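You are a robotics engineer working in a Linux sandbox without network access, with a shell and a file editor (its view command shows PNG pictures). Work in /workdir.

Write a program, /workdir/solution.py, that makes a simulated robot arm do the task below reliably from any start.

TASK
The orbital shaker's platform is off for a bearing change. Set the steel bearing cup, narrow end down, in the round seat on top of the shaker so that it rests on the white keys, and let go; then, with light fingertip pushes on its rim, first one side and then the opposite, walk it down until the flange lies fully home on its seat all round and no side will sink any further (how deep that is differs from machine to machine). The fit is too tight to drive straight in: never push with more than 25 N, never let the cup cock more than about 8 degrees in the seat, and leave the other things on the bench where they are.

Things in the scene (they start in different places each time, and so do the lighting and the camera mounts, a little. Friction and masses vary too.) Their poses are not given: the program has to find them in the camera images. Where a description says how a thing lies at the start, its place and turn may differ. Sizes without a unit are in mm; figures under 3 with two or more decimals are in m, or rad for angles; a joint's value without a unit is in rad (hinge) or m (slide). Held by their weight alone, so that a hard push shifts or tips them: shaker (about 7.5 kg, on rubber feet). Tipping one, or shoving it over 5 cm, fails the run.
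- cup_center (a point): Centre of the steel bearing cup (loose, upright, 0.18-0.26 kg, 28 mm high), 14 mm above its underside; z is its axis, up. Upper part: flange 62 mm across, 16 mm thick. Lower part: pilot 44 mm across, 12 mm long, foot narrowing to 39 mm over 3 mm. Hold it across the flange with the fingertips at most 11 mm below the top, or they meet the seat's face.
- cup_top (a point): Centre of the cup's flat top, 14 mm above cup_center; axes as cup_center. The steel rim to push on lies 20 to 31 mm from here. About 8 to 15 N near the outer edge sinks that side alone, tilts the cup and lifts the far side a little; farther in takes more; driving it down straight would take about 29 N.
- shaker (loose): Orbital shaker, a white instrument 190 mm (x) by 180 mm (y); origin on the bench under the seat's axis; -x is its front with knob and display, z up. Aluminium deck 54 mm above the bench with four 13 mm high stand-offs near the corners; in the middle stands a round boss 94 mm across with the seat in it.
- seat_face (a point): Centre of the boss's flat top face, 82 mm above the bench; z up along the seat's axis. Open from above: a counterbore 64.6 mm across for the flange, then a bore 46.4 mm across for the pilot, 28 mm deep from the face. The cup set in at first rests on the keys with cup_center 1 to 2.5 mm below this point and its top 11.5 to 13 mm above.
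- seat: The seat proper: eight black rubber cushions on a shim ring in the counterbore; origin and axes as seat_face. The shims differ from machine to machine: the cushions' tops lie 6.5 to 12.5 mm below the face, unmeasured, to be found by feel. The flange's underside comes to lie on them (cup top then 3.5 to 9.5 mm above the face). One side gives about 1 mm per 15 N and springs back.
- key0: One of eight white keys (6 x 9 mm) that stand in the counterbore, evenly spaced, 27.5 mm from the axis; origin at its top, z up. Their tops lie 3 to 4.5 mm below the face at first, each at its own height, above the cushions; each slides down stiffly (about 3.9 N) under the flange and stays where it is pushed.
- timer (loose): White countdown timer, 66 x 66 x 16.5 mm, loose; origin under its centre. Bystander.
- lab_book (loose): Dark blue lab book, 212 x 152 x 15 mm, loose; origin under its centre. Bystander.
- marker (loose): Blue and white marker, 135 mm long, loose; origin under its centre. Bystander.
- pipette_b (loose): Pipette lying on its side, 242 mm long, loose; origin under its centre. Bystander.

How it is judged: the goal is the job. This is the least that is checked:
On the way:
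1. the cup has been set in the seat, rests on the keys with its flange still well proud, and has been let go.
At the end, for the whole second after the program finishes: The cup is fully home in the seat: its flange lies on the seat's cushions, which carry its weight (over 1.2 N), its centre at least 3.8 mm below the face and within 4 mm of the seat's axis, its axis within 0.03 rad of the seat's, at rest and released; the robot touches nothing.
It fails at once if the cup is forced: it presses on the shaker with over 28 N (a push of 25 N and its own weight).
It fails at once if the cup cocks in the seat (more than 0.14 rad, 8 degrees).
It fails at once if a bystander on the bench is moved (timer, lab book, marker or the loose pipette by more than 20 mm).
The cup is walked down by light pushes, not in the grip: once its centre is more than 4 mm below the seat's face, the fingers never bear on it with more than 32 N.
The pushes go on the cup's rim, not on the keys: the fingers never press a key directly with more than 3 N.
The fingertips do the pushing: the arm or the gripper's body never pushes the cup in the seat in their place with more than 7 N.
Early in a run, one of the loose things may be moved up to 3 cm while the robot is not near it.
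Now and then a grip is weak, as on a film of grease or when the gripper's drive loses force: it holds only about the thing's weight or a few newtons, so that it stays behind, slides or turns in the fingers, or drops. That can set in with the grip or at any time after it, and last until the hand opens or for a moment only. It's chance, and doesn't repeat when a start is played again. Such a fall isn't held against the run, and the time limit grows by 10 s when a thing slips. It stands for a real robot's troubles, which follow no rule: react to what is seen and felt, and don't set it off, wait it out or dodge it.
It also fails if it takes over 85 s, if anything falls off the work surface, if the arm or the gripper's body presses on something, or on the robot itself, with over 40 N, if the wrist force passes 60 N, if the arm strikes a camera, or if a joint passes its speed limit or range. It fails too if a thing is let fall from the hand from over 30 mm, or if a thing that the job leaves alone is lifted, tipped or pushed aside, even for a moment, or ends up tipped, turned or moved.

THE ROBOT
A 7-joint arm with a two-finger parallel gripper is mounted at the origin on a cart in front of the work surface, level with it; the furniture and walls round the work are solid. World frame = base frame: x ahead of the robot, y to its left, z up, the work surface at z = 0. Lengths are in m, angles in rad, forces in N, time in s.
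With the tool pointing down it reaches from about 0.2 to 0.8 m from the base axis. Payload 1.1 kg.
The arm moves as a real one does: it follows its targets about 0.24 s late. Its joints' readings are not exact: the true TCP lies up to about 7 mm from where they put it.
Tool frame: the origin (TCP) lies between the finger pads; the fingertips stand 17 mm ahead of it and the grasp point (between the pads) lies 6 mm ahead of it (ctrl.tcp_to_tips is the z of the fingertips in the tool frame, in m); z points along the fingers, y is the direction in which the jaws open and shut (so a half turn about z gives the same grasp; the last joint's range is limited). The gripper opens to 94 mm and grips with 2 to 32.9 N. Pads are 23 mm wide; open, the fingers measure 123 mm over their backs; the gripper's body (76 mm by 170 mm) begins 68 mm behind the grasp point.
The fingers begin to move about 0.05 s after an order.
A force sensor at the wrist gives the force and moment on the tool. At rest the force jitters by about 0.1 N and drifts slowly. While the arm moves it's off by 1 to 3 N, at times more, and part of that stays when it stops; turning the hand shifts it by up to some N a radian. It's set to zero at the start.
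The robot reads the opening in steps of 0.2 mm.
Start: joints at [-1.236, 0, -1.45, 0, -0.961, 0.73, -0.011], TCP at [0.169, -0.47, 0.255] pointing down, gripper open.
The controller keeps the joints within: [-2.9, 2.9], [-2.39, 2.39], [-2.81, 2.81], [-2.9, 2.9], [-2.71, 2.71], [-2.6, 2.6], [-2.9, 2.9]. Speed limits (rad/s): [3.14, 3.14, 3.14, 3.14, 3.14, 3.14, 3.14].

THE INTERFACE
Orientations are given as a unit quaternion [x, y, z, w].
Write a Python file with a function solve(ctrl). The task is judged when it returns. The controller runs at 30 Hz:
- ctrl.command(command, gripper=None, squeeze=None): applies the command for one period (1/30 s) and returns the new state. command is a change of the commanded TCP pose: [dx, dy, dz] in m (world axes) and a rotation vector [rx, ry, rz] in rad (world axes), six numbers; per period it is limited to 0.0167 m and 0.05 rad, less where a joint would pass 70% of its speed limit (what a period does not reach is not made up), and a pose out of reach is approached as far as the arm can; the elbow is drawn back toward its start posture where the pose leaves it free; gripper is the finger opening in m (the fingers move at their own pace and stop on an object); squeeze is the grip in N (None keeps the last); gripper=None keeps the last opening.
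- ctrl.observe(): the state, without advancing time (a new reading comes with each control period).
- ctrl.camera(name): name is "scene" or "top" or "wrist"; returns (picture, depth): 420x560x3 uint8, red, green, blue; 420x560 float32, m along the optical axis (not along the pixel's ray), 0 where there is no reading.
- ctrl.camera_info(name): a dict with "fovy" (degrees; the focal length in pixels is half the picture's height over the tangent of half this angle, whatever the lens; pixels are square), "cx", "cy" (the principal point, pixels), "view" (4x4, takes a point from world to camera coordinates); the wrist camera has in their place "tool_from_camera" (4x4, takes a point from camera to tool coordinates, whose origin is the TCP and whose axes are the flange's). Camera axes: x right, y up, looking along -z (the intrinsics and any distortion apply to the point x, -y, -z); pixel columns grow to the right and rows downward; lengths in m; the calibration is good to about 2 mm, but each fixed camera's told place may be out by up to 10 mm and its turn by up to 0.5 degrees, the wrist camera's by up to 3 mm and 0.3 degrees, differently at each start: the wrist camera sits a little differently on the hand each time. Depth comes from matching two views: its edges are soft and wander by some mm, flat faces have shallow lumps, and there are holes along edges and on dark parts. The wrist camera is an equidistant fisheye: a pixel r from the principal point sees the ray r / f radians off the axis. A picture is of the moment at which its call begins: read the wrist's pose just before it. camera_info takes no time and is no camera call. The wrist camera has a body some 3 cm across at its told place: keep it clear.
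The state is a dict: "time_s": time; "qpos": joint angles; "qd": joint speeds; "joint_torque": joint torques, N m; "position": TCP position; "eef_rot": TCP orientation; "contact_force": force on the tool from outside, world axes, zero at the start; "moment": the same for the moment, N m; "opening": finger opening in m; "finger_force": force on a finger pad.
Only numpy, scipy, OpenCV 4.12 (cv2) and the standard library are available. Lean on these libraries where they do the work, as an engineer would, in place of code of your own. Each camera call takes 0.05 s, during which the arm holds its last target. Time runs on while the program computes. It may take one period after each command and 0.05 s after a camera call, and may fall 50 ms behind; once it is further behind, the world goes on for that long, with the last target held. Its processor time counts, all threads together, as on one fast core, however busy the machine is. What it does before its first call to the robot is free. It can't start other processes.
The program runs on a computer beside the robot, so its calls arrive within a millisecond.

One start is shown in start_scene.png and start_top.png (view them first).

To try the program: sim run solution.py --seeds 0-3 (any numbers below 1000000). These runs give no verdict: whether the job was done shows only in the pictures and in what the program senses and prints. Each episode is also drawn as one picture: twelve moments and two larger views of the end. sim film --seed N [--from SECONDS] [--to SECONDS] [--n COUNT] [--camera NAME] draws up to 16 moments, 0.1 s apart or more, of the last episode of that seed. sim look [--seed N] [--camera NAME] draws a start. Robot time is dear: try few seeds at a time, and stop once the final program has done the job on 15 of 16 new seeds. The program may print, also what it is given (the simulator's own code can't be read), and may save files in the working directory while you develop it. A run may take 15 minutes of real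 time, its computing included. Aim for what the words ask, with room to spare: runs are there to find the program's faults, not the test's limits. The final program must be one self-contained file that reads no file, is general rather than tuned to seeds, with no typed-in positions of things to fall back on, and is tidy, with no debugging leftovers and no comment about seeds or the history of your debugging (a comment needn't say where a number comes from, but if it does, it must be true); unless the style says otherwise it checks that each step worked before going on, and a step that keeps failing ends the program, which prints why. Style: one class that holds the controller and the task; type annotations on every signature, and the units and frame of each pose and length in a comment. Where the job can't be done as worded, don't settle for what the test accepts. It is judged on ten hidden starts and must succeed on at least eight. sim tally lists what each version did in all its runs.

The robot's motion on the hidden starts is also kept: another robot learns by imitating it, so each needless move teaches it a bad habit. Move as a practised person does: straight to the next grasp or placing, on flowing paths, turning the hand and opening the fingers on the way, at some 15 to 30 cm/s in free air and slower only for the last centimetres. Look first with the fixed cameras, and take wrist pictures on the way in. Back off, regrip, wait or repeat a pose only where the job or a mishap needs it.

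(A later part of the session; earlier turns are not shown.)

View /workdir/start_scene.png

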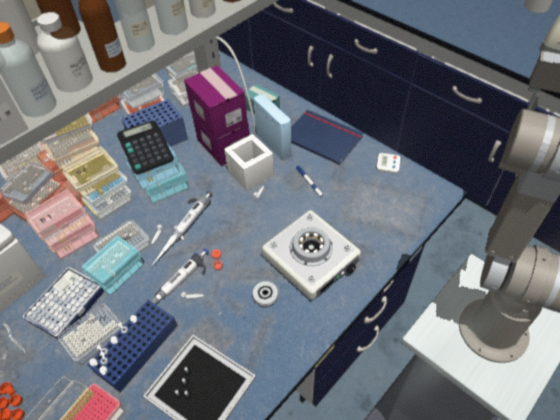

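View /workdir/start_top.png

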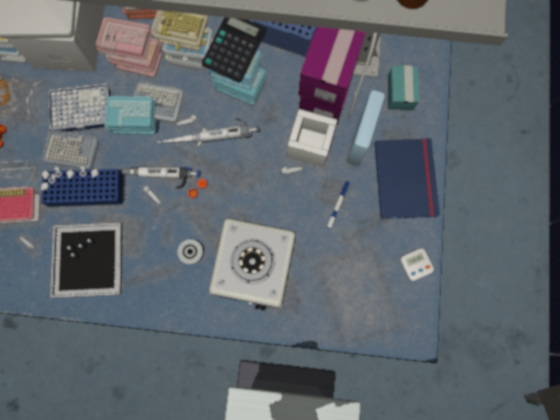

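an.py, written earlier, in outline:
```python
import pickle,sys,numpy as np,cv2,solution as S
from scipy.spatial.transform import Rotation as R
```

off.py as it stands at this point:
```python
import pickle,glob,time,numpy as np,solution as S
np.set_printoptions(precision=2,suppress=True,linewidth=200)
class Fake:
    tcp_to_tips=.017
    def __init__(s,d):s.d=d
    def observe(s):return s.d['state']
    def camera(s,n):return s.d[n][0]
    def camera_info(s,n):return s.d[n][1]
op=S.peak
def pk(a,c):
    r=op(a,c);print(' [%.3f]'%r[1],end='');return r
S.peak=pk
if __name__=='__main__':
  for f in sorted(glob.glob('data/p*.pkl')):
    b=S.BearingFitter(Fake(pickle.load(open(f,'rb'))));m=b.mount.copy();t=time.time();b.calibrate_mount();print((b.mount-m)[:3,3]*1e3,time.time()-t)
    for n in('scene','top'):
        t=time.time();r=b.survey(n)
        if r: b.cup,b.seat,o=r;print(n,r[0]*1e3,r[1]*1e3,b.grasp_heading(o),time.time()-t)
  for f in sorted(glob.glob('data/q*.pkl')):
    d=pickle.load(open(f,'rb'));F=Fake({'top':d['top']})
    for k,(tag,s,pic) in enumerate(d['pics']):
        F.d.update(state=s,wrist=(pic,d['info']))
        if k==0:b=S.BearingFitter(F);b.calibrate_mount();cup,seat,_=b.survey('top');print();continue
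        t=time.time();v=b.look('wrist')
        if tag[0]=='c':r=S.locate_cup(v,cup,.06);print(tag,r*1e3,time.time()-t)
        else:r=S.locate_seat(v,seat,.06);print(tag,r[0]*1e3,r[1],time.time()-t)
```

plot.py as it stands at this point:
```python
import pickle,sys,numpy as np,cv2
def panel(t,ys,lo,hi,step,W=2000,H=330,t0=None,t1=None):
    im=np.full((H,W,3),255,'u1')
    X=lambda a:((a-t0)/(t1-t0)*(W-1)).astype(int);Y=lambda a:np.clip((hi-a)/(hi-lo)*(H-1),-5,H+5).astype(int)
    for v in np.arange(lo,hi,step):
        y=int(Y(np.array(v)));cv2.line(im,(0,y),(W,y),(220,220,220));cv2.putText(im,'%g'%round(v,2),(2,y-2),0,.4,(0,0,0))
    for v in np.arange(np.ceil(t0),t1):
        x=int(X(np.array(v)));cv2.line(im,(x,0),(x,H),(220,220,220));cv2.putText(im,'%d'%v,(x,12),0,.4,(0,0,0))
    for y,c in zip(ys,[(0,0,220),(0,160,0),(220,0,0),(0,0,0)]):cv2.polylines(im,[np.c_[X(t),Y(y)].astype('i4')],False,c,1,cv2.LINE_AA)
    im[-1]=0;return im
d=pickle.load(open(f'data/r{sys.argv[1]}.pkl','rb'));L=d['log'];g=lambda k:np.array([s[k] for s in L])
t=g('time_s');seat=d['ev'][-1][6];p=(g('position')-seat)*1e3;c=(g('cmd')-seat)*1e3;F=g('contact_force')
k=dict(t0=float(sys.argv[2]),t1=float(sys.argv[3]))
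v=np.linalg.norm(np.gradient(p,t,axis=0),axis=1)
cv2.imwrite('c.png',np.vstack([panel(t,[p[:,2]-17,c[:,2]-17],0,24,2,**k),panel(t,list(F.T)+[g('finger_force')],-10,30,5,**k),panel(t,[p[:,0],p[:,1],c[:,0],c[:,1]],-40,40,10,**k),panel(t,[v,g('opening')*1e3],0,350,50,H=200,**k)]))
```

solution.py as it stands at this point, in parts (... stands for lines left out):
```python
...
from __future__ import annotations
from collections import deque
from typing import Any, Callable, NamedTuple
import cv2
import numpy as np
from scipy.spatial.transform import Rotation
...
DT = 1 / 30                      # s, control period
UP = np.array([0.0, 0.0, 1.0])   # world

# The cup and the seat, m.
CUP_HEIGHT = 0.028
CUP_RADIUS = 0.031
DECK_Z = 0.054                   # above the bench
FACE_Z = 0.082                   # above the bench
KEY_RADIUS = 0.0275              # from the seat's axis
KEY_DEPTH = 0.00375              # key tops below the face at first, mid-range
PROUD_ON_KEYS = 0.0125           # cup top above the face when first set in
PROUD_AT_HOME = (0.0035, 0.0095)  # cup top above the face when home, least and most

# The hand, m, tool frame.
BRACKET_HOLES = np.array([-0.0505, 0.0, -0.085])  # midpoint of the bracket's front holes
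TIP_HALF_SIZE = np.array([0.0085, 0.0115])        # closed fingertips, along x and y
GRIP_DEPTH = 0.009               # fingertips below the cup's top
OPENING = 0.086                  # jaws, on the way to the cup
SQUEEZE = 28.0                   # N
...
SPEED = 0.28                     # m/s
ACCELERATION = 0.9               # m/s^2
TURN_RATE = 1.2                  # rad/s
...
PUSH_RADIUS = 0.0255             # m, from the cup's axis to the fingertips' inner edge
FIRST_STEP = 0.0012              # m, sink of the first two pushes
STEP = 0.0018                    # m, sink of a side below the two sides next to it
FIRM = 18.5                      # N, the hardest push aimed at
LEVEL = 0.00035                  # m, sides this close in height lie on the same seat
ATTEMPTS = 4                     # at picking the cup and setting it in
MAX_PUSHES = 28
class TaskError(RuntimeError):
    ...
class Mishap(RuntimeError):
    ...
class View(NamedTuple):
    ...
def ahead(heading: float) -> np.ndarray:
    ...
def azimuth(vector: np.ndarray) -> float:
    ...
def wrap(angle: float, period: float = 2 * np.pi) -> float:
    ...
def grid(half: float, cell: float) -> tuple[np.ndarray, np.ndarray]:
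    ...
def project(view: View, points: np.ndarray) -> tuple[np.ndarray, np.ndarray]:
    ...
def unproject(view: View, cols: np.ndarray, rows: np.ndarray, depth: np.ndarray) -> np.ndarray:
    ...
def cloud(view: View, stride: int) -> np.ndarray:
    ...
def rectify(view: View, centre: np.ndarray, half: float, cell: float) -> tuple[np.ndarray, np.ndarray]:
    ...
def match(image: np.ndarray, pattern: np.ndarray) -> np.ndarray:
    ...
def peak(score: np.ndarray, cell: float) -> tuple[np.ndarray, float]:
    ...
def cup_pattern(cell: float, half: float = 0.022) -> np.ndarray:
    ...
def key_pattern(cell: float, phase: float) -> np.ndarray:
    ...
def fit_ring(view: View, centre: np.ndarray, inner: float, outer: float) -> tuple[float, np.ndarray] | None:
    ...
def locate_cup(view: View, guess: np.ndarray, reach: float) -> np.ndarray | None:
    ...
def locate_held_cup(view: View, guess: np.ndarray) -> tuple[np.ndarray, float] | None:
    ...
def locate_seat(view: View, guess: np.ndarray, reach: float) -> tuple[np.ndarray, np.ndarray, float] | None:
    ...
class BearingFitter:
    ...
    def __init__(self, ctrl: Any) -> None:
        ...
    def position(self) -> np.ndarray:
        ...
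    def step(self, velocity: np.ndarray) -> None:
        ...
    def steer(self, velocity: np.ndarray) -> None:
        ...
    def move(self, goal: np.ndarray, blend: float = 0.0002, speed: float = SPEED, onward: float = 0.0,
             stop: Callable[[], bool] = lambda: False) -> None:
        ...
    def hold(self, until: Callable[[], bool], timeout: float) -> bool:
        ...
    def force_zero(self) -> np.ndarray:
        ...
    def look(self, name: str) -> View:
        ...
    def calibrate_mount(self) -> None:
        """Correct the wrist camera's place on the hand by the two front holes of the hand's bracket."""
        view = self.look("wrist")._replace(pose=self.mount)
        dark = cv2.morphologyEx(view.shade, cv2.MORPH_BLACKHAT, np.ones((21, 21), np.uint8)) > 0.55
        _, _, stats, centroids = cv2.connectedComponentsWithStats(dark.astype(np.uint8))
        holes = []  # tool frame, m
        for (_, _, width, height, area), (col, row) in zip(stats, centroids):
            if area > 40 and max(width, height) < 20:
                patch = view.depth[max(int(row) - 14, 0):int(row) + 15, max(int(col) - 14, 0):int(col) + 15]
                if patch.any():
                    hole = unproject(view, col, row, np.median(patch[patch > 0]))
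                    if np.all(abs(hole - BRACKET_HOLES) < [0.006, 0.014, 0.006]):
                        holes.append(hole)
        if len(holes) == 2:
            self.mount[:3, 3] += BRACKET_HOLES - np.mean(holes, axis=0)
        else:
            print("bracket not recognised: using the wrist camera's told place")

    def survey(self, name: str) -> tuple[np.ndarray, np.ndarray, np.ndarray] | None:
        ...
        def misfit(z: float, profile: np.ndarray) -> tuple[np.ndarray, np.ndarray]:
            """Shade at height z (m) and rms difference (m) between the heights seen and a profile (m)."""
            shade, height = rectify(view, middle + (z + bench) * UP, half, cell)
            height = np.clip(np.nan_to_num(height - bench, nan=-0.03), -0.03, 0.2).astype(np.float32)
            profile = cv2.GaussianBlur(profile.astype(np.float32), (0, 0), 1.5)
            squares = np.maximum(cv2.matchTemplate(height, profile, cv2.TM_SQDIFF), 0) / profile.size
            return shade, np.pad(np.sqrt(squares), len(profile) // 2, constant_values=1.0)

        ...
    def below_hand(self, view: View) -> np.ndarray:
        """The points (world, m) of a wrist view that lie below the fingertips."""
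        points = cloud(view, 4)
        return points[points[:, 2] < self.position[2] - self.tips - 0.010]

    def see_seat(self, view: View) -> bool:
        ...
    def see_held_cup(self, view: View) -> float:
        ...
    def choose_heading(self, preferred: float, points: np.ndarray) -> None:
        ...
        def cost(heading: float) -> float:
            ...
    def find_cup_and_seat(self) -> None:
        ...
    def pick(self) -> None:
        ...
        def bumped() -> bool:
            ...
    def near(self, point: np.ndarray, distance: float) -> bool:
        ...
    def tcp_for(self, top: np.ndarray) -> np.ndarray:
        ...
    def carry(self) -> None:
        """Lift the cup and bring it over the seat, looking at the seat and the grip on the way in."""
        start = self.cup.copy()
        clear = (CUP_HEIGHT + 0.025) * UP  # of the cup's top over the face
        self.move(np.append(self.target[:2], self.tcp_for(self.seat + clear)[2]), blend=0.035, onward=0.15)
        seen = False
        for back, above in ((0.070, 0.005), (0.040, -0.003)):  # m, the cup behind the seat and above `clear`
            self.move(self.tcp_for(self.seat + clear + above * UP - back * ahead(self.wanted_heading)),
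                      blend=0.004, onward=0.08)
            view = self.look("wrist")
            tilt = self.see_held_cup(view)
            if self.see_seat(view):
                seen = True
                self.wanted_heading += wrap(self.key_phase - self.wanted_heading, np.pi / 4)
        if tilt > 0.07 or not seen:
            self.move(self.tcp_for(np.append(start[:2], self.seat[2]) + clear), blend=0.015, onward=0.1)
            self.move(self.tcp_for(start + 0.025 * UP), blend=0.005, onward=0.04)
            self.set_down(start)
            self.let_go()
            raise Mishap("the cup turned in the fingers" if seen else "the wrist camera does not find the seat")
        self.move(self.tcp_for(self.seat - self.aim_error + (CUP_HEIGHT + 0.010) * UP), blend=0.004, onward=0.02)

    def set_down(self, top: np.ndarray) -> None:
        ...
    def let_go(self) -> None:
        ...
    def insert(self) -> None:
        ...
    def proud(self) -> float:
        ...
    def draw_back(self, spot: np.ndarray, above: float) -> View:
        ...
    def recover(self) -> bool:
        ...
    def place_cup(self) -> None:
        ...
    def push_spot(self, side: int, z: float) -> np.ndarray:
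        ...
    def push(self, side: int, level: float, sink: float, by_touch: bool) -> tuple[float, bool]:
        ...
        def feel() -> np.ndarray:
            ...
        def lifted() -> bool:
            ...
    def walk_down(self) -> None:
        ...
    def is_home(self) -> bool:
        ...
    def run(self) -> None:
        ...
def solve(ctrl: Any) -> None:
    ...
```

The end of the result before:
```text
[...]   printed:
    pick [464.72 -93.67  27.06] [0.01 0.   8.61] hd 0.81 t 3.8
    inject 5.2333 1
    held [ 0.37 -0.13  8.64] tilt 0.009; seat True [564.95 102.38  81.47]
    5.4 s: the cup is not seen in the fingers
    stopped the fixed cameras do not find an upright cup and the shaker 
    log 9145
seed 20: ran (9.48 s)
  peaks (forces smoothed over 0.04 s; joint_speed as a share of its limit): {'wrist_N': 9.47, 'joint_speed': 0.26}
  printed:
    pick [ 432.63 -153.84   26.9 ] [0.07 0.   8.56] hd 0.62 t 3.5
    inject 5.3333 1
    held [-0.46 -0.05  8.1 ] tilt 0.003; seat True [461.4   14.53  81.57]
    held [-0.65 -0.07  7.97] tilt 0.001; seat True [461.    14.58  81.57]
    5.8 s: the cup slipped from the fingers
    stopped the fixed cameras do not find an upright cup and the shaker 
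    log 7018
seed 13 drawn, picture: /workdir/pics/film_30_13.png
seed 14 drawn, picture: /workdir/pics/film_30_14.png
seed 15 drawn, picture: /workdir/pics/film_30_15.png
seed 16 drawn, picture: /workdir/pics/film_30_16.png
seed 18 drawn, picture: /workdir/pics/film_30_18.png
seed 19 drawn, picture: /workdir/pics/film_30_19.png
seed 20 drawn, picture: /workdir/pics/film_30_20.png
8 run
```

```bash
cd /workdir; cat > v6.py <<'E'
from an import *
def L(n):return pickle.load(open(f'data/r{n}.pkl','rb'))
rows=[]
for n in('5408','0323','5924','9145','7018'):
    d=L(n);p=[p for p in d['pics'] if p[0]=='recover'][0];q=[p for p in d['pics'] if p[1]!='wrist'][-2:]
    rows.append(np.hstack([x[3][0][...,::-1] for x in [p]+q]))
cv2.imwrite('a.png',np.vstack(rows[:5]))
d=L('1329');d2=L('8253')
cv2.imwrite('b.png',np.hstack([x[3][0][...,::-1] for x in d['pics'][1:3]+d2['pics'][:1]]))
E
python3 v6.py
```

View /workdir/a.png

View /workdir/b.png

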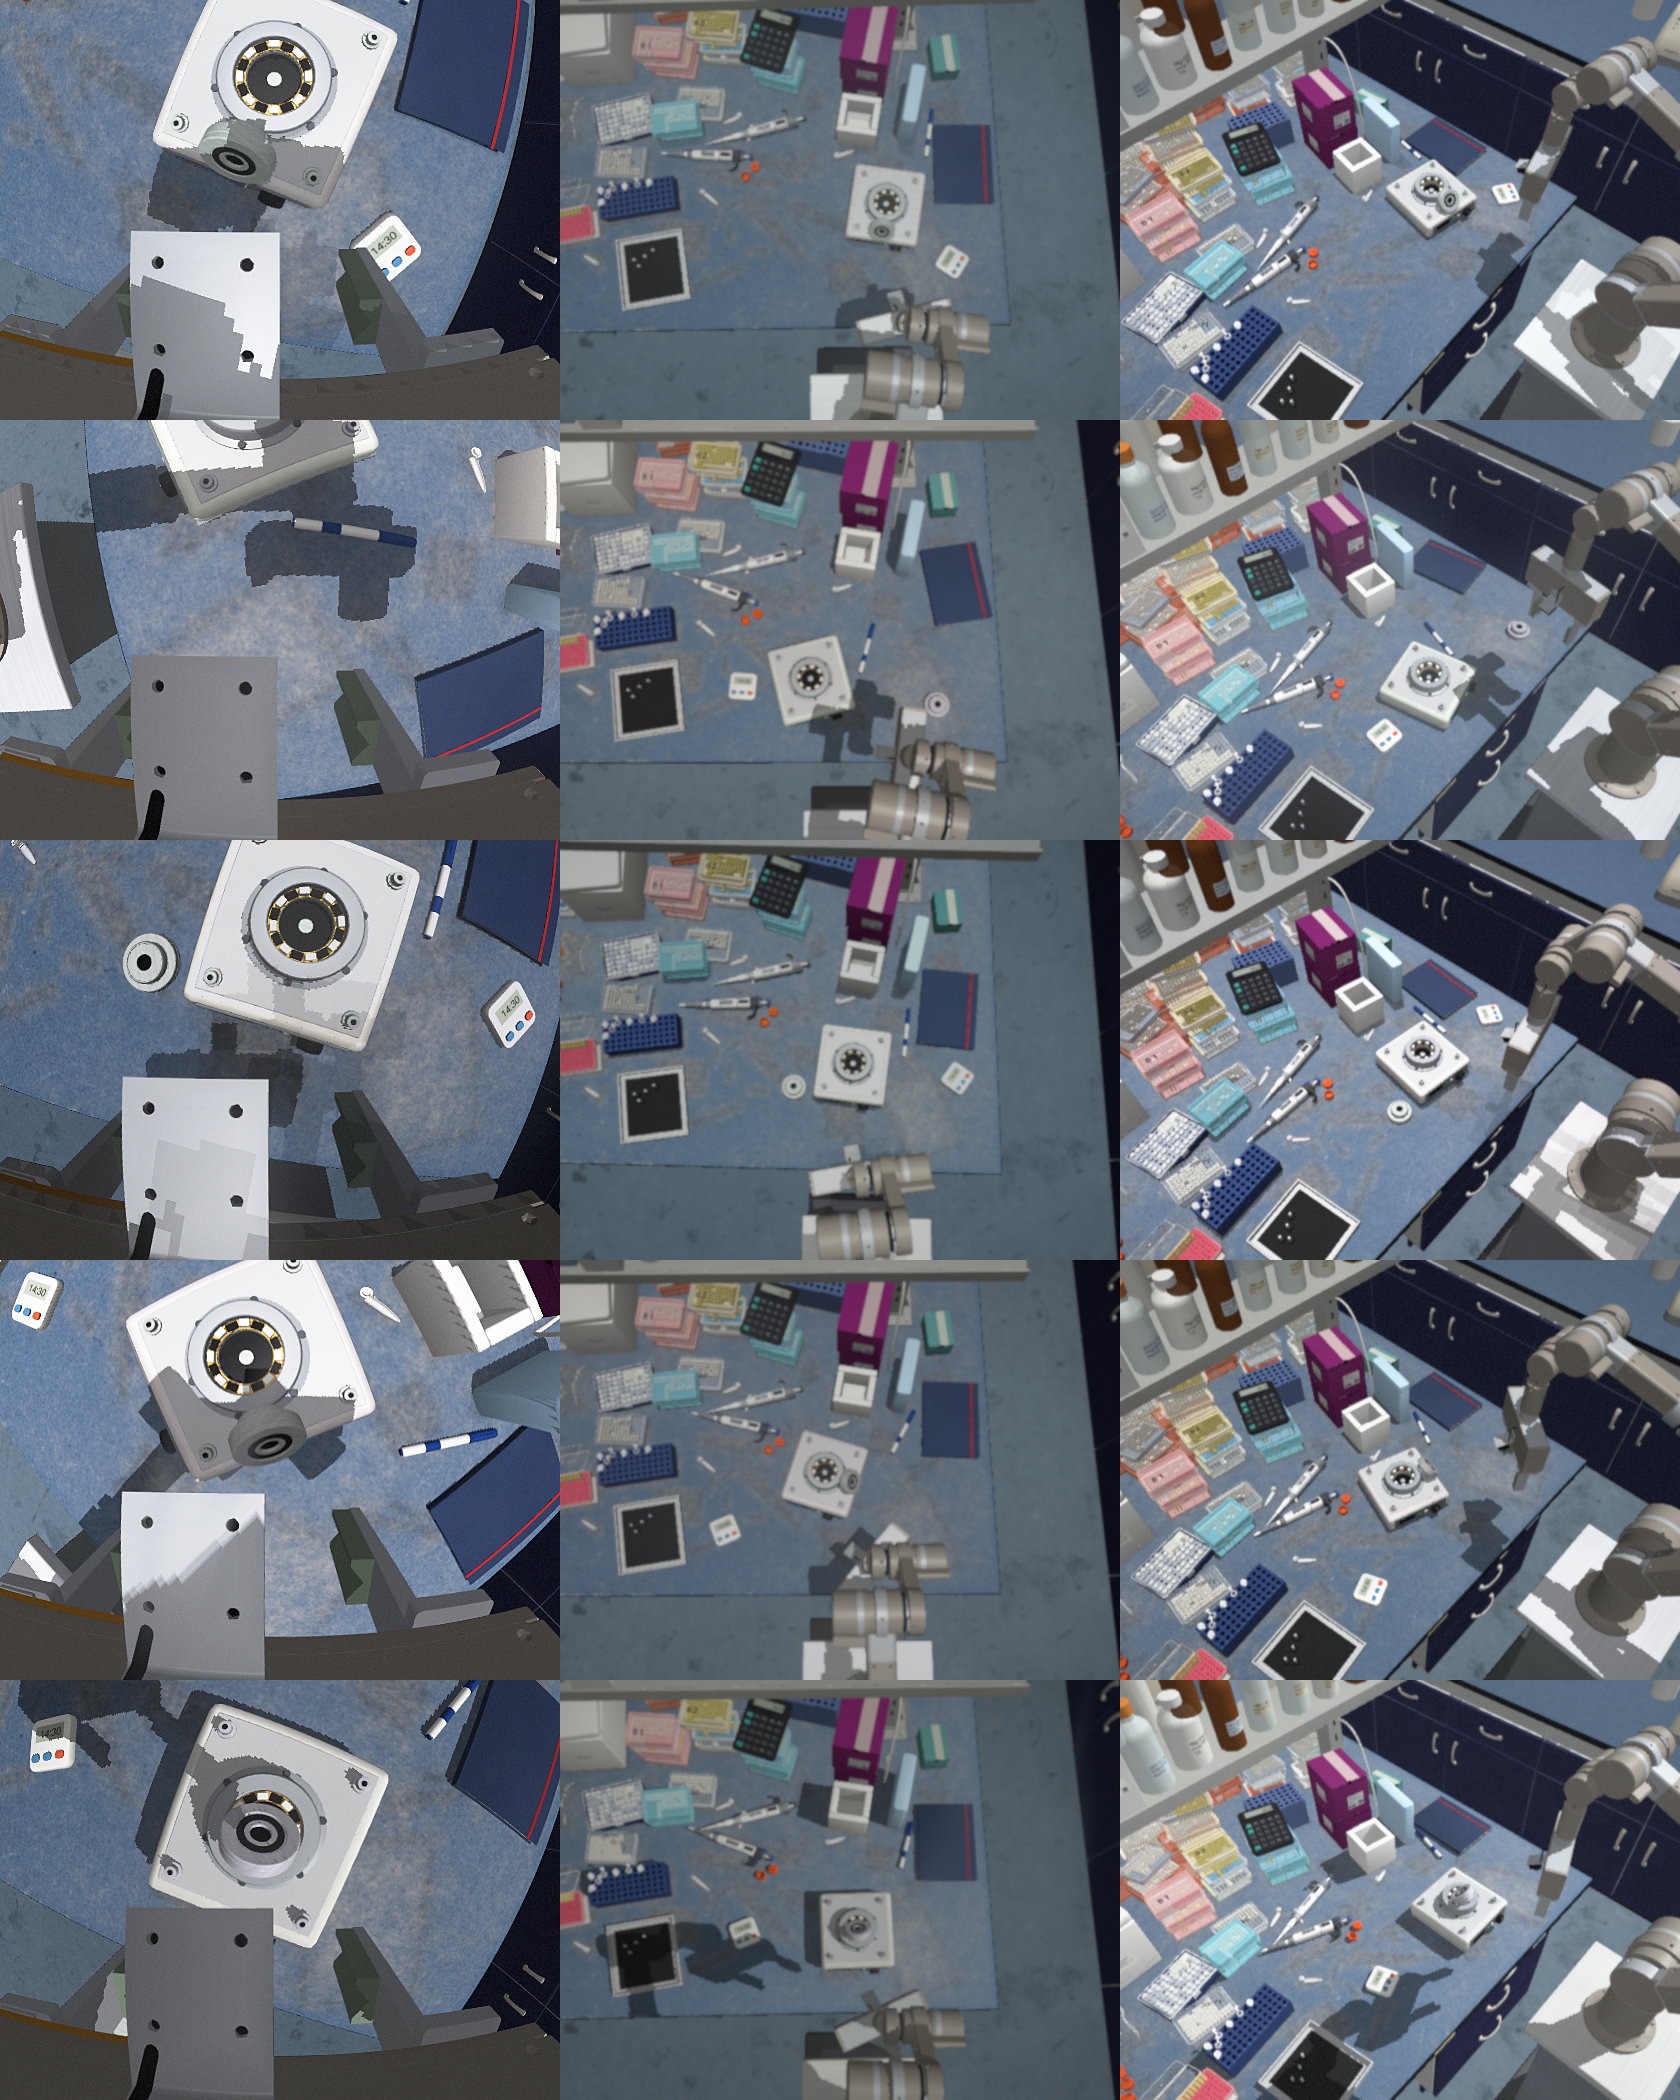

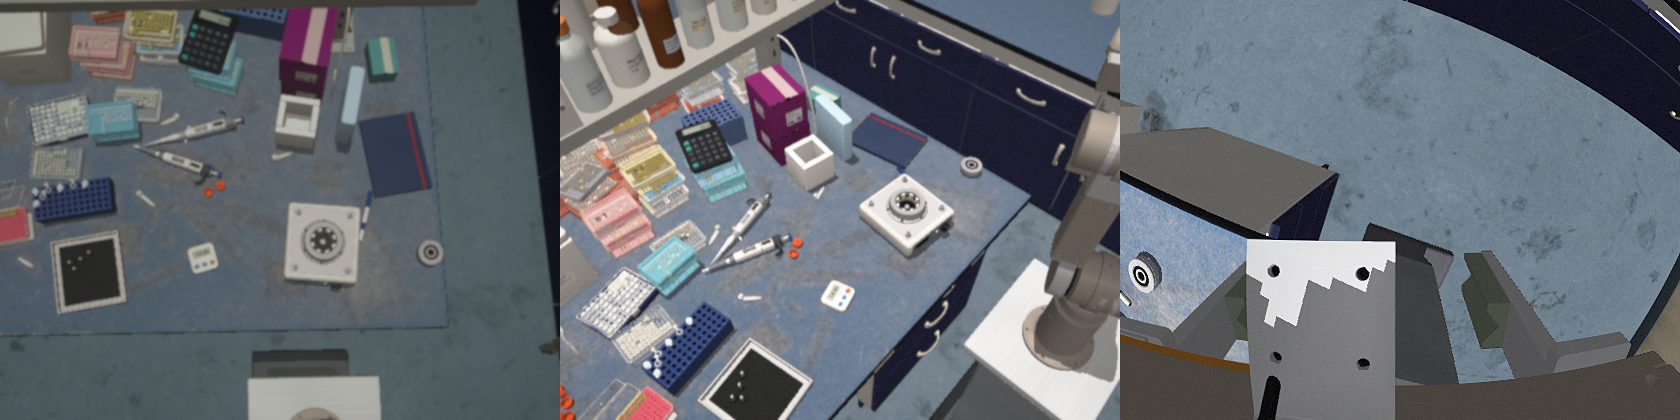

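```bash
cd /workdir; python3 - <<'E'
s=open('solution.py').read()
def rep(a,b):
    global s
    assert s.count(a)==1,a
    s=s.replace(a,b)
rep("np.clip(np.nan_to_num(height - bench, nan=-0.03), -0.03, 0.2)","np.clip(np.nan_to_num(height - bench), 0.0, 0.2)")
a=s.index("        dark = cv2.morph");b=s.index("        if len(holes) == 2")
s=s[:a]+'''        settings = cv2.SimpleBlobDetector_Params()
        settings.minThreshold, settings.maxThreshold, settings.thresholdStep = 40, 200, 12
        settings.minArea, settings.maxArea, settings.minConvexity = 40, 200, 0.9
        grey = cv2.normalize(view.shade, None, 0, 255, cv2.NORM_MINMAX, cv2.CV_8U)
        grey[cv2.medianBlur(view.depth, 5) > 0.08] = 255  # all that lies beyond the bracket
        holes = []  # tool frame, m
        for blob in cv2.SimpleBlobDetector_create(settings).detect(grey):
            patch = cv2.getRectSubPix(view.depth, (29, 29), tuple(np.round(blob.pt)))
            if patch.any():
                hole = unproject(view, *blob.pt, np.median(patch[patch > 0]))
                if np.all(abs(hole - BRACKET_HOLES) < [0.006, 0.014, 0.006]):
                    holes.append(hole)
'''+s[b:]
open('solution.py','w').write(s)
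E
cat > off2.py <<'E'
from an import *
import glob,time
from off import Fake
S.peak=__import__('off').op
sc=[]
op=S.peak
def pk(a,c):
    r=op(a,c);sc.append(r[1])
    if len(a)==251:
        b=a.copy();i,j=np.unravel_index(a.argmax(),a.shape);cv2.circle(b,(int(j),int(i)),12,-9,-1);sc.append(b.max())
    return r
S.peak=pk
for f in sorted(glob.glob('data/r*.pkl')):
    d=pickle.load(open(f,'rb'));p=d['pics']
    F=Fake({'state':p[0][2],'wrist':(p[0][3],d['info']['wrist']),'top':(p[1][3],d['info']['top'])})
    b=S.BearingFitter(F);t=time.time();b.calibrate_mount();t=time.time()-t;sc.clear();b.find_cup_and_seat();s0=np.array(sc)*[1e3,1e3,1,1]
    rad=S.azimuth(b.cup);hs=[rad+np.clip(S.wrap(S.azimuth(b.seat-b.cup)-rad),-.8,.8),b.wanted_heading]
    for q in [q for q in p if q[0]=='pick'][:2]:
        v=view(d,q);b.state=q[2];top=S.locate_cup(v,q[4],.06);b.cup=top;b.choose_heading(b.wanted_heading,b.below_hand(v));hs.append(b.wanted_heading)
    print(f[6:10],'%.3f'%t,(b.mount-d['mount'])[:3,3]*1e3,s0,np.array(hs),b.cup[:2],b.seat[:2])
E
python3 off2.py
```

```text
0323 0.009 [0.03 0.07 0.01] [ -4.34 -23.2    0.64  -0.03] [0.53 0.53 0.53 1.4 ] [ 0.42 -0.13] [0.47 0.15]
1215 0.009 [-0.02  0.09  0.03] [ -3.67 -21.15   0.63  -0.04] [0.55 0.9  0.9  0.9 ] [ 0.56 -0.16] [0.57 0.01]
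1281 0.007 [0.04 0.15 0.04] [ -7.59 -26.08   0.69  -0.02] [-0.17 -0.17 -0.17  0.53] [0.46 0.33] [ 0.5  -0.04]
1329 0.007 [-0.01  0.11  0.05] [ -4.49 -23.39   0.57  -0.11] [0.21 0.21] [ 0.43 -0.29] [ 0.46 -0.02]
1385 0.008 [-0.01  0.03  0.02] [ -7.03 -24.73   0.64  -0.1 ] [ 0.37  0.37 -0.15  0.55] [ 0.43 -0.23] [0.51 0.05]
3006 0.007 [-0.01  0.09  0.02] [ -5.16 -23.39   0.74  -0.08] [-0.3   0.22  0.22  0.57] [0.6  0.31] [0.61 0.14]
3327 0.007 [ 0.02  0.11 -0.98] [ -6.54 -24.35   0.65  -0.08] [-0.43 -0.43 -0.43 -0.08] [0.57 0.19] [0.44 0.01]
4264 0.007 [-0.    0.08 -0.01] [ -4.37 -21.25   0.62  -0.11] [0.6  0.6  0.6  0.95] [ 0.61 -0.12] [0.54 0.18]
5408 0.006 [0.02 0.1  0.01] [ -4.17 -23.84   0.65  -0.04] [-0.41 -0.41 -0.24  0.46] [0.6  0.24] [ 0.55 -0.01]
5557 0.006 [0.02 0.09 0.03] [ -5.63 -23.17   0.57  -0.08] [0.31 0.31 0.31 0.31] [ 0.38 -0.21] [0.42 0.14]
5924 0.007 [0.02 0.03 0.02] [ -3.73 -20.48   0.62  -0.02] [-0.34 -0.34  0.01  0.18] [0.46 0.26] [0.52 0.04]
6209 0.008 [-0.    0.11  0.01] [ -3.41 -22.82   0.7   -0.01] [-0.07 -0.07 -0.07  0.28] [0.44 0.39] [0.5  0.07]
6721 0.006 [ 0.01  0.12 -0.98] [ -3.79 -21.03   0.73  -0.02] [-0.06 -0.06 -0.06  0.99] [0.35 0.34] [0.44 0.05]
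7018 0.006 [-0.01  0.06  0.02] [ -3.89 -21.69   0.66  -0.  ] [0.44 0.44 0.44 0.62] [ 0.43 -0.15] [0.46 0.01]
7093 0.007 [-0.03  0.05 -0.96] [ -5.81 -22.68   0.58  -0.04] [-0.33 -0.33 -0.33  0.2 ] [0.53 0.28] [ 0.52 -0.  ]
7879 0.008 [0.01 0.05 0.02] [ -4.42 -22.22   0.76  -0.01] [0.65 0.65 0.65 0.48] [ 0.51 -0.07] [0.51 0.14]
8253 0.006 [-1.18  1.06  1.63] [ -6.52 -21.36   0.52  -0.07] [0.44 0.44 0.44 1.31] [ 0.5 -0.2] [0.57 0.05]
8669 0.007 [0.02 0.09 0.03] [ -3.33 -21.45   0.66  -0.02] [0.45 0.45 0.45 1.32] [ 0.52 -0.19] [0.54 0.12]
8751 0.006 [ 0.05  0.12 -0.95] [ -5.29 -23.78   0.58  -0.07] [0.33 0.33 0.33 0.51] [ 0.42 -0.22] [0.52 0.08]
8762 0.006 [ 0.03  0.07 -0.99] [ -3.95 -20.22   0.62  -0.05] [0.48 0.48 0.48 0.3 ] [ 0.44 -0.16] [0.53 0.21]
9145 0.006 [-0.01  0.08  0.02] [ -6.23 -23.55   0.55  -0.09] [0.63 0.63 0.63 0.81] [ 0.46 -0.09] [0.59 0.11]
```

```bash
cd /workdir; python3 - <<'E'
s=open('solution.py').read()
def rep(a,b):
    global s
    assert s.count(a)==1,a
    s=s.replace(a,b)
rep('''        """The points (world, m) of a wrist view that lie below the fingertips."""
        points = cloud(view, 4)
''','''        """The points (world, m) of a wrist view that lie below the fingertips, without the stray ones at edges."""
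        depth = cv2.medianBlur(view.depth, 5)
        smooth = cv2.morphologyEx(depth, cv2.MORPH_GRADIENT, np.ones((7, 7), np.uint8)) < 0.02
        points = cloud(view._replace(depth=depth * smooth), 4)
''')
rep('''        self.move(np.append(self.target[:2], self.tcp_for(self.seat + clear)[2]), blend=0.035, onward=0.15)
''','''        offset = (start - self.seat) * [1, 1, 0]
        shaker_edge = self.seat + clear + offset * min(1.0, SHAKER_REACH / np.linalg.norm(offset))
        self.move(self.target + 0.045 * UP, blend=0.015, onward=0.15)
        self.move(self.tcp_for(shaker_edge), blend=0.03, onward=0.2)
''')
rep('''KEY_RADIUS = ''','''SHAKER_REACH = 0.16              # from the seat's axis; farther out, the cup clears the shaker's corners
KEY_RADIUS = ''')
rep('''            self.move(self.tcp_for(np.append(start[:2], self.seat[2]) + clear), blend=0.015, onward=0.1)
''','''            self.move(self.tcp_for(self.seat + clear + offset), blend=0.015, onward=0.1)
''')
rep("min(1.0, SHAKER_REACH / np.linalg.norm(offset))","SHAKER_REACH / max(np.linalg.norm(offset), SHAKER_REACH)")
open('solution.py','w').write(s)
E
python3 off2.py | cut -c1-5,60-
```

```text
0323 0.53 0.53 0.53 0.53] [ 0.42 -0.13] [0.47 0.15]
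1215 ] [0.55 0.9  0.9  0.9 ] [ 0.56 -0.16] [0.57 0.01]
1281 -0.17 -0.17 -0.17 -0.17] [0.46 0.33] [ 0.5  -0.04]
1329 ] [0.21 0.21] [ 0.43 -0.29] [ 0.46 -0.02]
1385 ] [0.37 0.37 0.37 0.37] [ 0.43 -0.23] [0.51 0.05]
3006 ] [-0.3   0.22  0.22  0.22] [0.6  0.31] [0.61 0.14]
3327 ] [-0.43 -0.43 -0.43 -0.43] [0.57 0.19] [0.44 0.01]
4264 ] [0.6 0.6 0.6 0.6] [ 0.61 -0.12] [0.54 0.18]
5408 -0.41 -0.41 -0.41 -0.41] [0.6  0.24] [ 0.55 -0.01]
5557 0.31 0.31 0.31 0.31] [ 0.38 -0.21] [0.42 0.14]
5924 -0.34 -0.34 -0.34 -0.34] [0.46 0.26] [0.52 0.04]
6209 ] [-0.07 -0.07 -0.07 -0.07] [0.44 0.39] [0.5  0.07]
6721 ] [-0.06 -0.06 -0.06 -0.06] [0.35 0.34] [0.44 0.05]
7018 ] [0.44 0.44 0.44 0.44] [ 0.43 -0.15] [0.46 0.01]
7093 ] [-0.33 -0.33 -0.33 -0.33] [0.53 0.28] [ 0.52 -0.  ]
7879 0.65 0.65 0.65 0.65] [ 0.51 -0.07] [0.51 0.14]
8253 ] [0.44 0.44 0.44 0.44] [ 0.5 -0.2] [0.57 0.05]
8669 0.45 0.45 0.45 0.45] [ 0.52 -0.19] [0.54 0.12]
8751 ] [0.33 0.33 0.33 0.33] [ 0.42 -0.22] [0.52 0.08]
8762 ] [0.48 0.48 0.48 0.48] [ 0.44 -0.16] [0.53 0.21]
9145 ] [0.63 0.63 0.63 0.63] [ 0.46 -0.09] [0.59 0.11]
```

```bash
cd /workdir; echo '{"tilt":1}' > opt.json; sim run dev.py --seeds 17-18;  sim run dev.py --seeds 21-22
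```

```text
seed 17: ran (40.63 s)
  peaks (forces smoothed over 0.04 s; joint_speed as a share of its limit): {'wrist_N': 20.58, 'joint_speed': 0.23}
  printed:
    pick [ 440.66 -300.06   27.33] [0.31 0.   8.64] hd 0.21 t 3.2
    held [-0.15 -0.31  8.54] tilt 0.016; seat True [485.66 -16.31  81.89]
    held [-0.13 -0.27  8.56] tilt 0.013; seat True [485.31 -16.29  81.85]
    down proud 12.6 lat [3.02 0.82] err [-0.27 -0.34] t 7.3
       tilt [44.63  7.71] top 12.3
       tilt [ 34.2  -79.43] top 11.3
       tilt [64.16 12.93] top 9.0
       tilt [ 32.49 -70.71] top 7.5
       tilt [68.25 18.26] top 5.5
       tilt [ 15.32 -38.19] top 4.1
       tilt [27.84  9.76] top 3.9
    0:10.39/10 2:9.96/14 1:8.11/14 3:8.39/12 0:6.53/10 2:6.23/15 1:4.52/15 3:4.57/12 0:2.68/10 2:2.35/16 1:2.00F/18 3:1.87F/18 0:1.48F/18 2:1.97F/20
    cup top 3.9 mm above the face, tilt 0.003 rad
    the cup is home
    log 1329
seed 18: ran (40.25 s)
  peaks (forces smoothed over 0.04 s; joint_speed as a share of its limit): {'wrist_N': 19.27, 'joint_speed': 0.26}
  printed:
    pick [ 502.59 -202.9    27.93] [0.33 0.   8.54] hd 0.44 t 3.7
    held [-0.18  0.06  8.71] tilt 0.007; seat True [582.7   40.86  82.08]
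    held [-0.1   0.03  8.76] tilt 0.004; seat True [582.96  39.77  82.36]
    down proud 11.9 lat [2.24 2.82] err [ 0.11 -0.9 ] t 7.6
       tilt [ -1.16 -58.86] top 11.5
       tilt [64.24  5.41] top 9.7
       tilt [ 12.36 -70.28] top 8.1
       tilt [73.3   4.65] top 6.1
       tilt [  6.5 -47.1] top 4.5
       tilt [4.19 0.37] top 3.6
    0:10.49/5 2:10.60/1 1:8.74/13 3:8.62/13 0:6.85/10 2:6.66/16 1:4.96/13 3:4.97/13 0:3.22/9 2:2.83/15 1:1.93F/19 3:2.19F/17 0:1.61F/18 2:2.05F/18
    cup top 4.0 mm above the face, tilt 0.002 rad
    the cup is home
    log 8253
seed 17 drawn, picture: /workdir/pics/film_32_17.png
seed 18 drawn, picture: /workdir/pics/film_32_18.png
2 run
seed 21: ran (28.32 s)
  peaks (forces smoothed over 0.04 s; joint_speed as a share of its limit): {'wrist_N': 20.89, 'joint_speed': 0.27}
  printed:
    pick [ 527.41 -199.52   26.51] [0.39 0.   8.62] hd 0.46 t 3.8
    held [-0.07 -0.67  8.23] tilt 0.011; seat True [602.68  67.6   80.84]
    held [-0.09 -0.69  8.21] tilt 0.006; seat True [602.71  67.33  81.11]
    down proud 12.4 lat [1.89 0.79] err [-0.04 -1.38] t 7.7
       tilt [58.66 13.66] top 12.7
       tilt [ 12.24 -76.16] top 11.2
       tilt [16.33  2.93] top 8.9
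       tilt [-0.44 -8.43] top 8.4
    0:10.61/10 2:10.45/14 1:8.56/15 3:8.67/15 0:7.18F/18 2:7.47F/17 1:7.26F/21 3:7.46F/18
    cup top 8.1 mm above the face, tilt 0.004 rad
    the cup is home
    log 4398
seed 22: ran (34.28 s)
  peaks (forces smoothed over 0.04 s; joint_speed as a share of its limit): {'wrist_N': 20.72, 'joint_speed': 0.21}
  printed:
    pick [ 570.14 -176.36   26.61] [-0.17  0.    8.61] hd 0.32 t 3.6
    held [-0.84 -0.45  8.19] tilt 0.012; seat True [459.66  66.05  81.1 ]
    held [-0.9  -0.49  8.09] tilt 0.004; seat True [459.43  65.91  81.29]
    down proud 12.7 lat [2.8  0.64] err [-0.33  0.  ] t 7.7
       tilt [34.52 17.73] top 12.5
       tilt [ 47.23 -65.75] top 11.7
       tilt [42.14 20.76] top 9.5
       tilt [ 18.92 -31.67] top 8.3
       tilt [12.18  2.27] top 7.4
       tilt [ 8.14 -8.67] top 7.4
    0:11.29/9 2:10.85/11 1:9.17/15 3:9.13/12 0:7.44/10 2:7.57F/18 1:6.67F/18 3:6.31F/18 0:5.89F/18 2:6.41F/20 1:6.47F/18
    cup top 7.4 mm above the face, tilt 0.003 rad
    the cup is home
    log 7474
seed 21 drawn, picture: /workdir/pics/film_34_21.png
seed 22 drawn, picture: /workdir/pics/film_34_22.png
2 run
```

```bash
cd /workdir; cat > sd.py <<'E'
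from an import *
for name in sys.argv[1:]:
    d=pickle.load(open(f'data/r{name}.pkl','rb'));e=[e for e in d['ev'] if e[0]=='set_down'][0]
    aim=e[6]-R.from_euler('yz',[np.pi,e[8]]).apply(e[7])
    for s in [s for s in d['log'] if e[1]-.3<s['time_s']<e[2]+.7][::3]:
        print('%.2f'%s['time_s'],s['tag'],(s['cmd']-aim)*1e3,(s['position']-aim)*1e3,s['contact_force'],'%.0f'%(s['opening']*1e3))
E
python3 sd.py 4398 8253; python3 plot.py 4398 0 27
```

View /workdir/c.png

```text
5.77 carry [-32.55  -2.87  47.65] [-58.69  -5.43  57.77] [ 1.39  0.21 -2.62] 61
5.87 carry [-17.21  -1.52  43.1 ] [-49.3   -3.54  55.3 ] [ 0.3  -0.65 -1.6 ] 61
5.97 carry [-6.43 -0.57 39.91] [-37.21  -2.04  52.41] [-1.18 -0.8  -2.2 ] 61
6.07 set_down [-0.7  -0.06 37.49] [-24.97  -0.74  48.9 ] [-1.41  0.36 -1.72] 61
6.17 set_down [-0.21 -0.02 33.49] [-14.83   0.33  45.43] [-0.88  1.12 -1.77] 61
6.27 set_down [-0.06 -0.01 29.49] [-7.6   1.09 41.27] [-0.29  0.29 -1.6 ] 61
6.37 set_down [-0.02 -0.   25.49] [-4.18  1.45 36.52] [ 0.14  0.36 -2.37] 61
6.47 set_down [-0.01 -0.   21.49] [-3.1   1.53 32.03] [-0.13  0.17 -1.93] 61
6.57 set_down [-0.   -0.   18.54] [-1.2   1.14 28.61] [ 0.34  0.4  -2.47] 61
6.67 set_down [ 0.08 -0.15 16.84] [ 0.78  1.26 26.15] [ 0.02  0.19 -1.99] 61
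6.77 set_down [ 0.   -0.37 15.85] [ 2.27  1.35 24.36] [-0.41  0.18 -1.98] 61
6.87 set_down [-0.03 -0.45 15.05] [ 2.34  1.3  22.01] [ 0.13  0.89 -2.05] 61
6.97 set_down [-0.09 -0.51 14.25] [ 1.12  1.16 19.19] [ 0.08  0.48 -2.49] 61
7.07 set_down [-0.26 -0.7  13.45] [ 0.5   1.07 17.26] [-0.02 -0.16 -2.51] 61
7.17 set_down [-0.4  -0.94 12.65] [ 0.15  1.02 15.95] [ 0.42  0.39 -1.93] 61
7.27 set_down [-0.46 -1.18 11.85] [-0.07  0.46 14.9 ] [ 0.4   0.14 -2.53] 61
7.37 set_down [-0.46 -1.31 11.05] [-0.18 -0.55 13.95] [ 0.23 -0.17 -1.98] 61
7.47 set_down [-0.43 -1.25 10.25] [-0.25 -1.2  13.05] [ 0.31 -0.04 -2.21] 61
7.57 set_down [-0.38 -1.03  9.45] [-0.15 -1.39 12.53] [-0.65  0.77  1.16] 61
7.67 set_down [-0.35 -0.78  9.65] [-0.08 -1.38 12.45] [-1.62  0.82  3.35] 61
7.77 let_go [-0.35 -0.82 11.78] [-0.03 -1.38 12.38] [-2.35  0.61  5.38] 61
7.87 let_go [-0.35 -0.82 11.78] [ 0.67 -1.36 11.91] [0.28 0.36 0.09] 70
7.97 let_go [-0.35 -0.82 17.78] [ 0.55 -1.36 11.67] [0.08 0.4  0.04] 75
8.07 let_go [-0.35 -0.82 27.94] [ 0.02 -1.41 11.66] [-0.06 -0.11 -0.3 ] 76
8.17 let_go [-0.35 -0.82 32.18] [-2.78 -1.69 12.06] [ 0.74  0.69 -0.48] 76
8.27 let_go [-0.35 -0.82 32.18] [-3.08 -1.72 17.78] [ 0.54  0.42 -0.28] 76
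8.37 let_go [-0.35 -0.82 32.18] [-1.2  -1.54 25.13] [ 0.31 -0.47 -0.02] 76
5.57 carry [-33.34  -1.96  47.71] [-59.    -6.11  57.53] [ 1.36 -0.21 -2.03] 61
5.67 carry [-17.78  -1.05  43.18] [-49.72  -3.48  55.39] [ 0.42 -1.3  -2.33] 61
5.77 carry [-6.78 -0.4  39.98] [-37.61  -1.75  52.61] [ 0.39 -1.36 -2.4 ] 61
5.87 set_down [-0.85 -0.05 37.53] [-25.23  -0.54  49.16] [-0.2  -0.11 -2.67] 61
5.97 set_down [-0.25 -0.01 33.53] [-14.93   0.25  45.73] [-0.04 -0.49 -2.03] 61
6.07 set_down [-0.07 -0.   29.53] [-7.58  0.69 41.52] [ 0.23 -0.61 -2.44] 61
6.17 set_down [-0.02 -0.   25.53] [-4.14  0.9  36.7 ] [-0.02 -0.21 -2.9 ] 61
6.27 set_down [-0.01 -0.   21.53] [-3.08  0.96 32.15] [-0.1  -0.19 -2.74] 61
6.37 set_down [-0.   -0.   18.57] [-1.02  1.08 28.75] [-0.4  -0.85 -2.7 ] 61
6.47 set_down [ 0.06 -0.14 16.86] [ 1.    1.2  26.31] [-0.08 -0.39 -2.28] 61
6.57 set_down [-0.06 -0.35 15.86] [ 2.56  0.86 24.54] [ 0.24 -0.7  -1.86] 61
6.67 set_down [-0.11 -0.43 15.06] [ 2.32  0.68 21.89] [ 0.53 -0.97 -1.81] 61
6.77 set_down [-0.25 -0.5  14.26] [ 1.09  0.6  19.08] [ 0.06 -0.5  -2.47] 61
6.87 set_down [-0.47 -0.62 13.46] [ 0.49  0.56 17.22] [ 0.16 -0.55 -2.61] 61
6.97 set_down [-0.61 -0.75 12.66] [ 0.12  0.55 15.95] [ 0.02 -0.76 -2.49] 61
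7.07 set_down [-0.67 -0.88 11.86] [-0.19  0.53 14.9 ] [-0.25 -0.52 -2.38] 61
7.17 set_down [-0.65 -1.01 11.06] [-0.41  0.51 13.95] [ 0.12 -0.31 -2.21] 61
7.27 set_down [-0.58 -1.13 10.26] [-0.54  0.51 13.06] [-0.14 -0.68 -1.84] 61
7.37 set_down [-0.47 -1.26  9.46] [-0.46  0.29 12.52] [-0.71  1.06  1.12] 61
7.47 set_down [-0.36 -1.33  8.66] [-0.09 -0.39 12.36] [-0.8   1.22  1.78] 61
7.57 set_down [-0.33 -1.32 10.68] [ 0.08 -0.86 11.97] [-2.04  1.66  4.99] 61
7.67 let_go [-0.34 -1.32 11.45] [ 0.24 -1.06 11.89] [-0.02 -0.25  0.94] 62
7.77 let_go [-0.34 -1.32 12.45] [ 0.47 -2.01 11.33] [ 0.4  -0.79 -0.1 ] 73
7.87 let_go [-0.34 -1.32 21.29] [ 0.47 -2.24 11.29] [ 0.1  -0.71  0.15] 76
7.97 let_go [-0.34 -1.32 29.55] [-0.74 -2.31 11.29] [-0.   -1.19 -0.15] 76
8.07 let_go [-0.34 -1.32 31.19] [-3.52 -2.47 13.  ] [ 0.39 -0.45 -0.69] 76
8.17 let_go [-0.34 -1.32 31.19] [-2.32 -2.4  20.09] [ 0.3  -0.24  0.62] 76
8.27 walk_down [ 2.64 -0.96 31.1 ] [-0.78 -2.32 26.25] [-0.06 -0.37  0.15] 75
```

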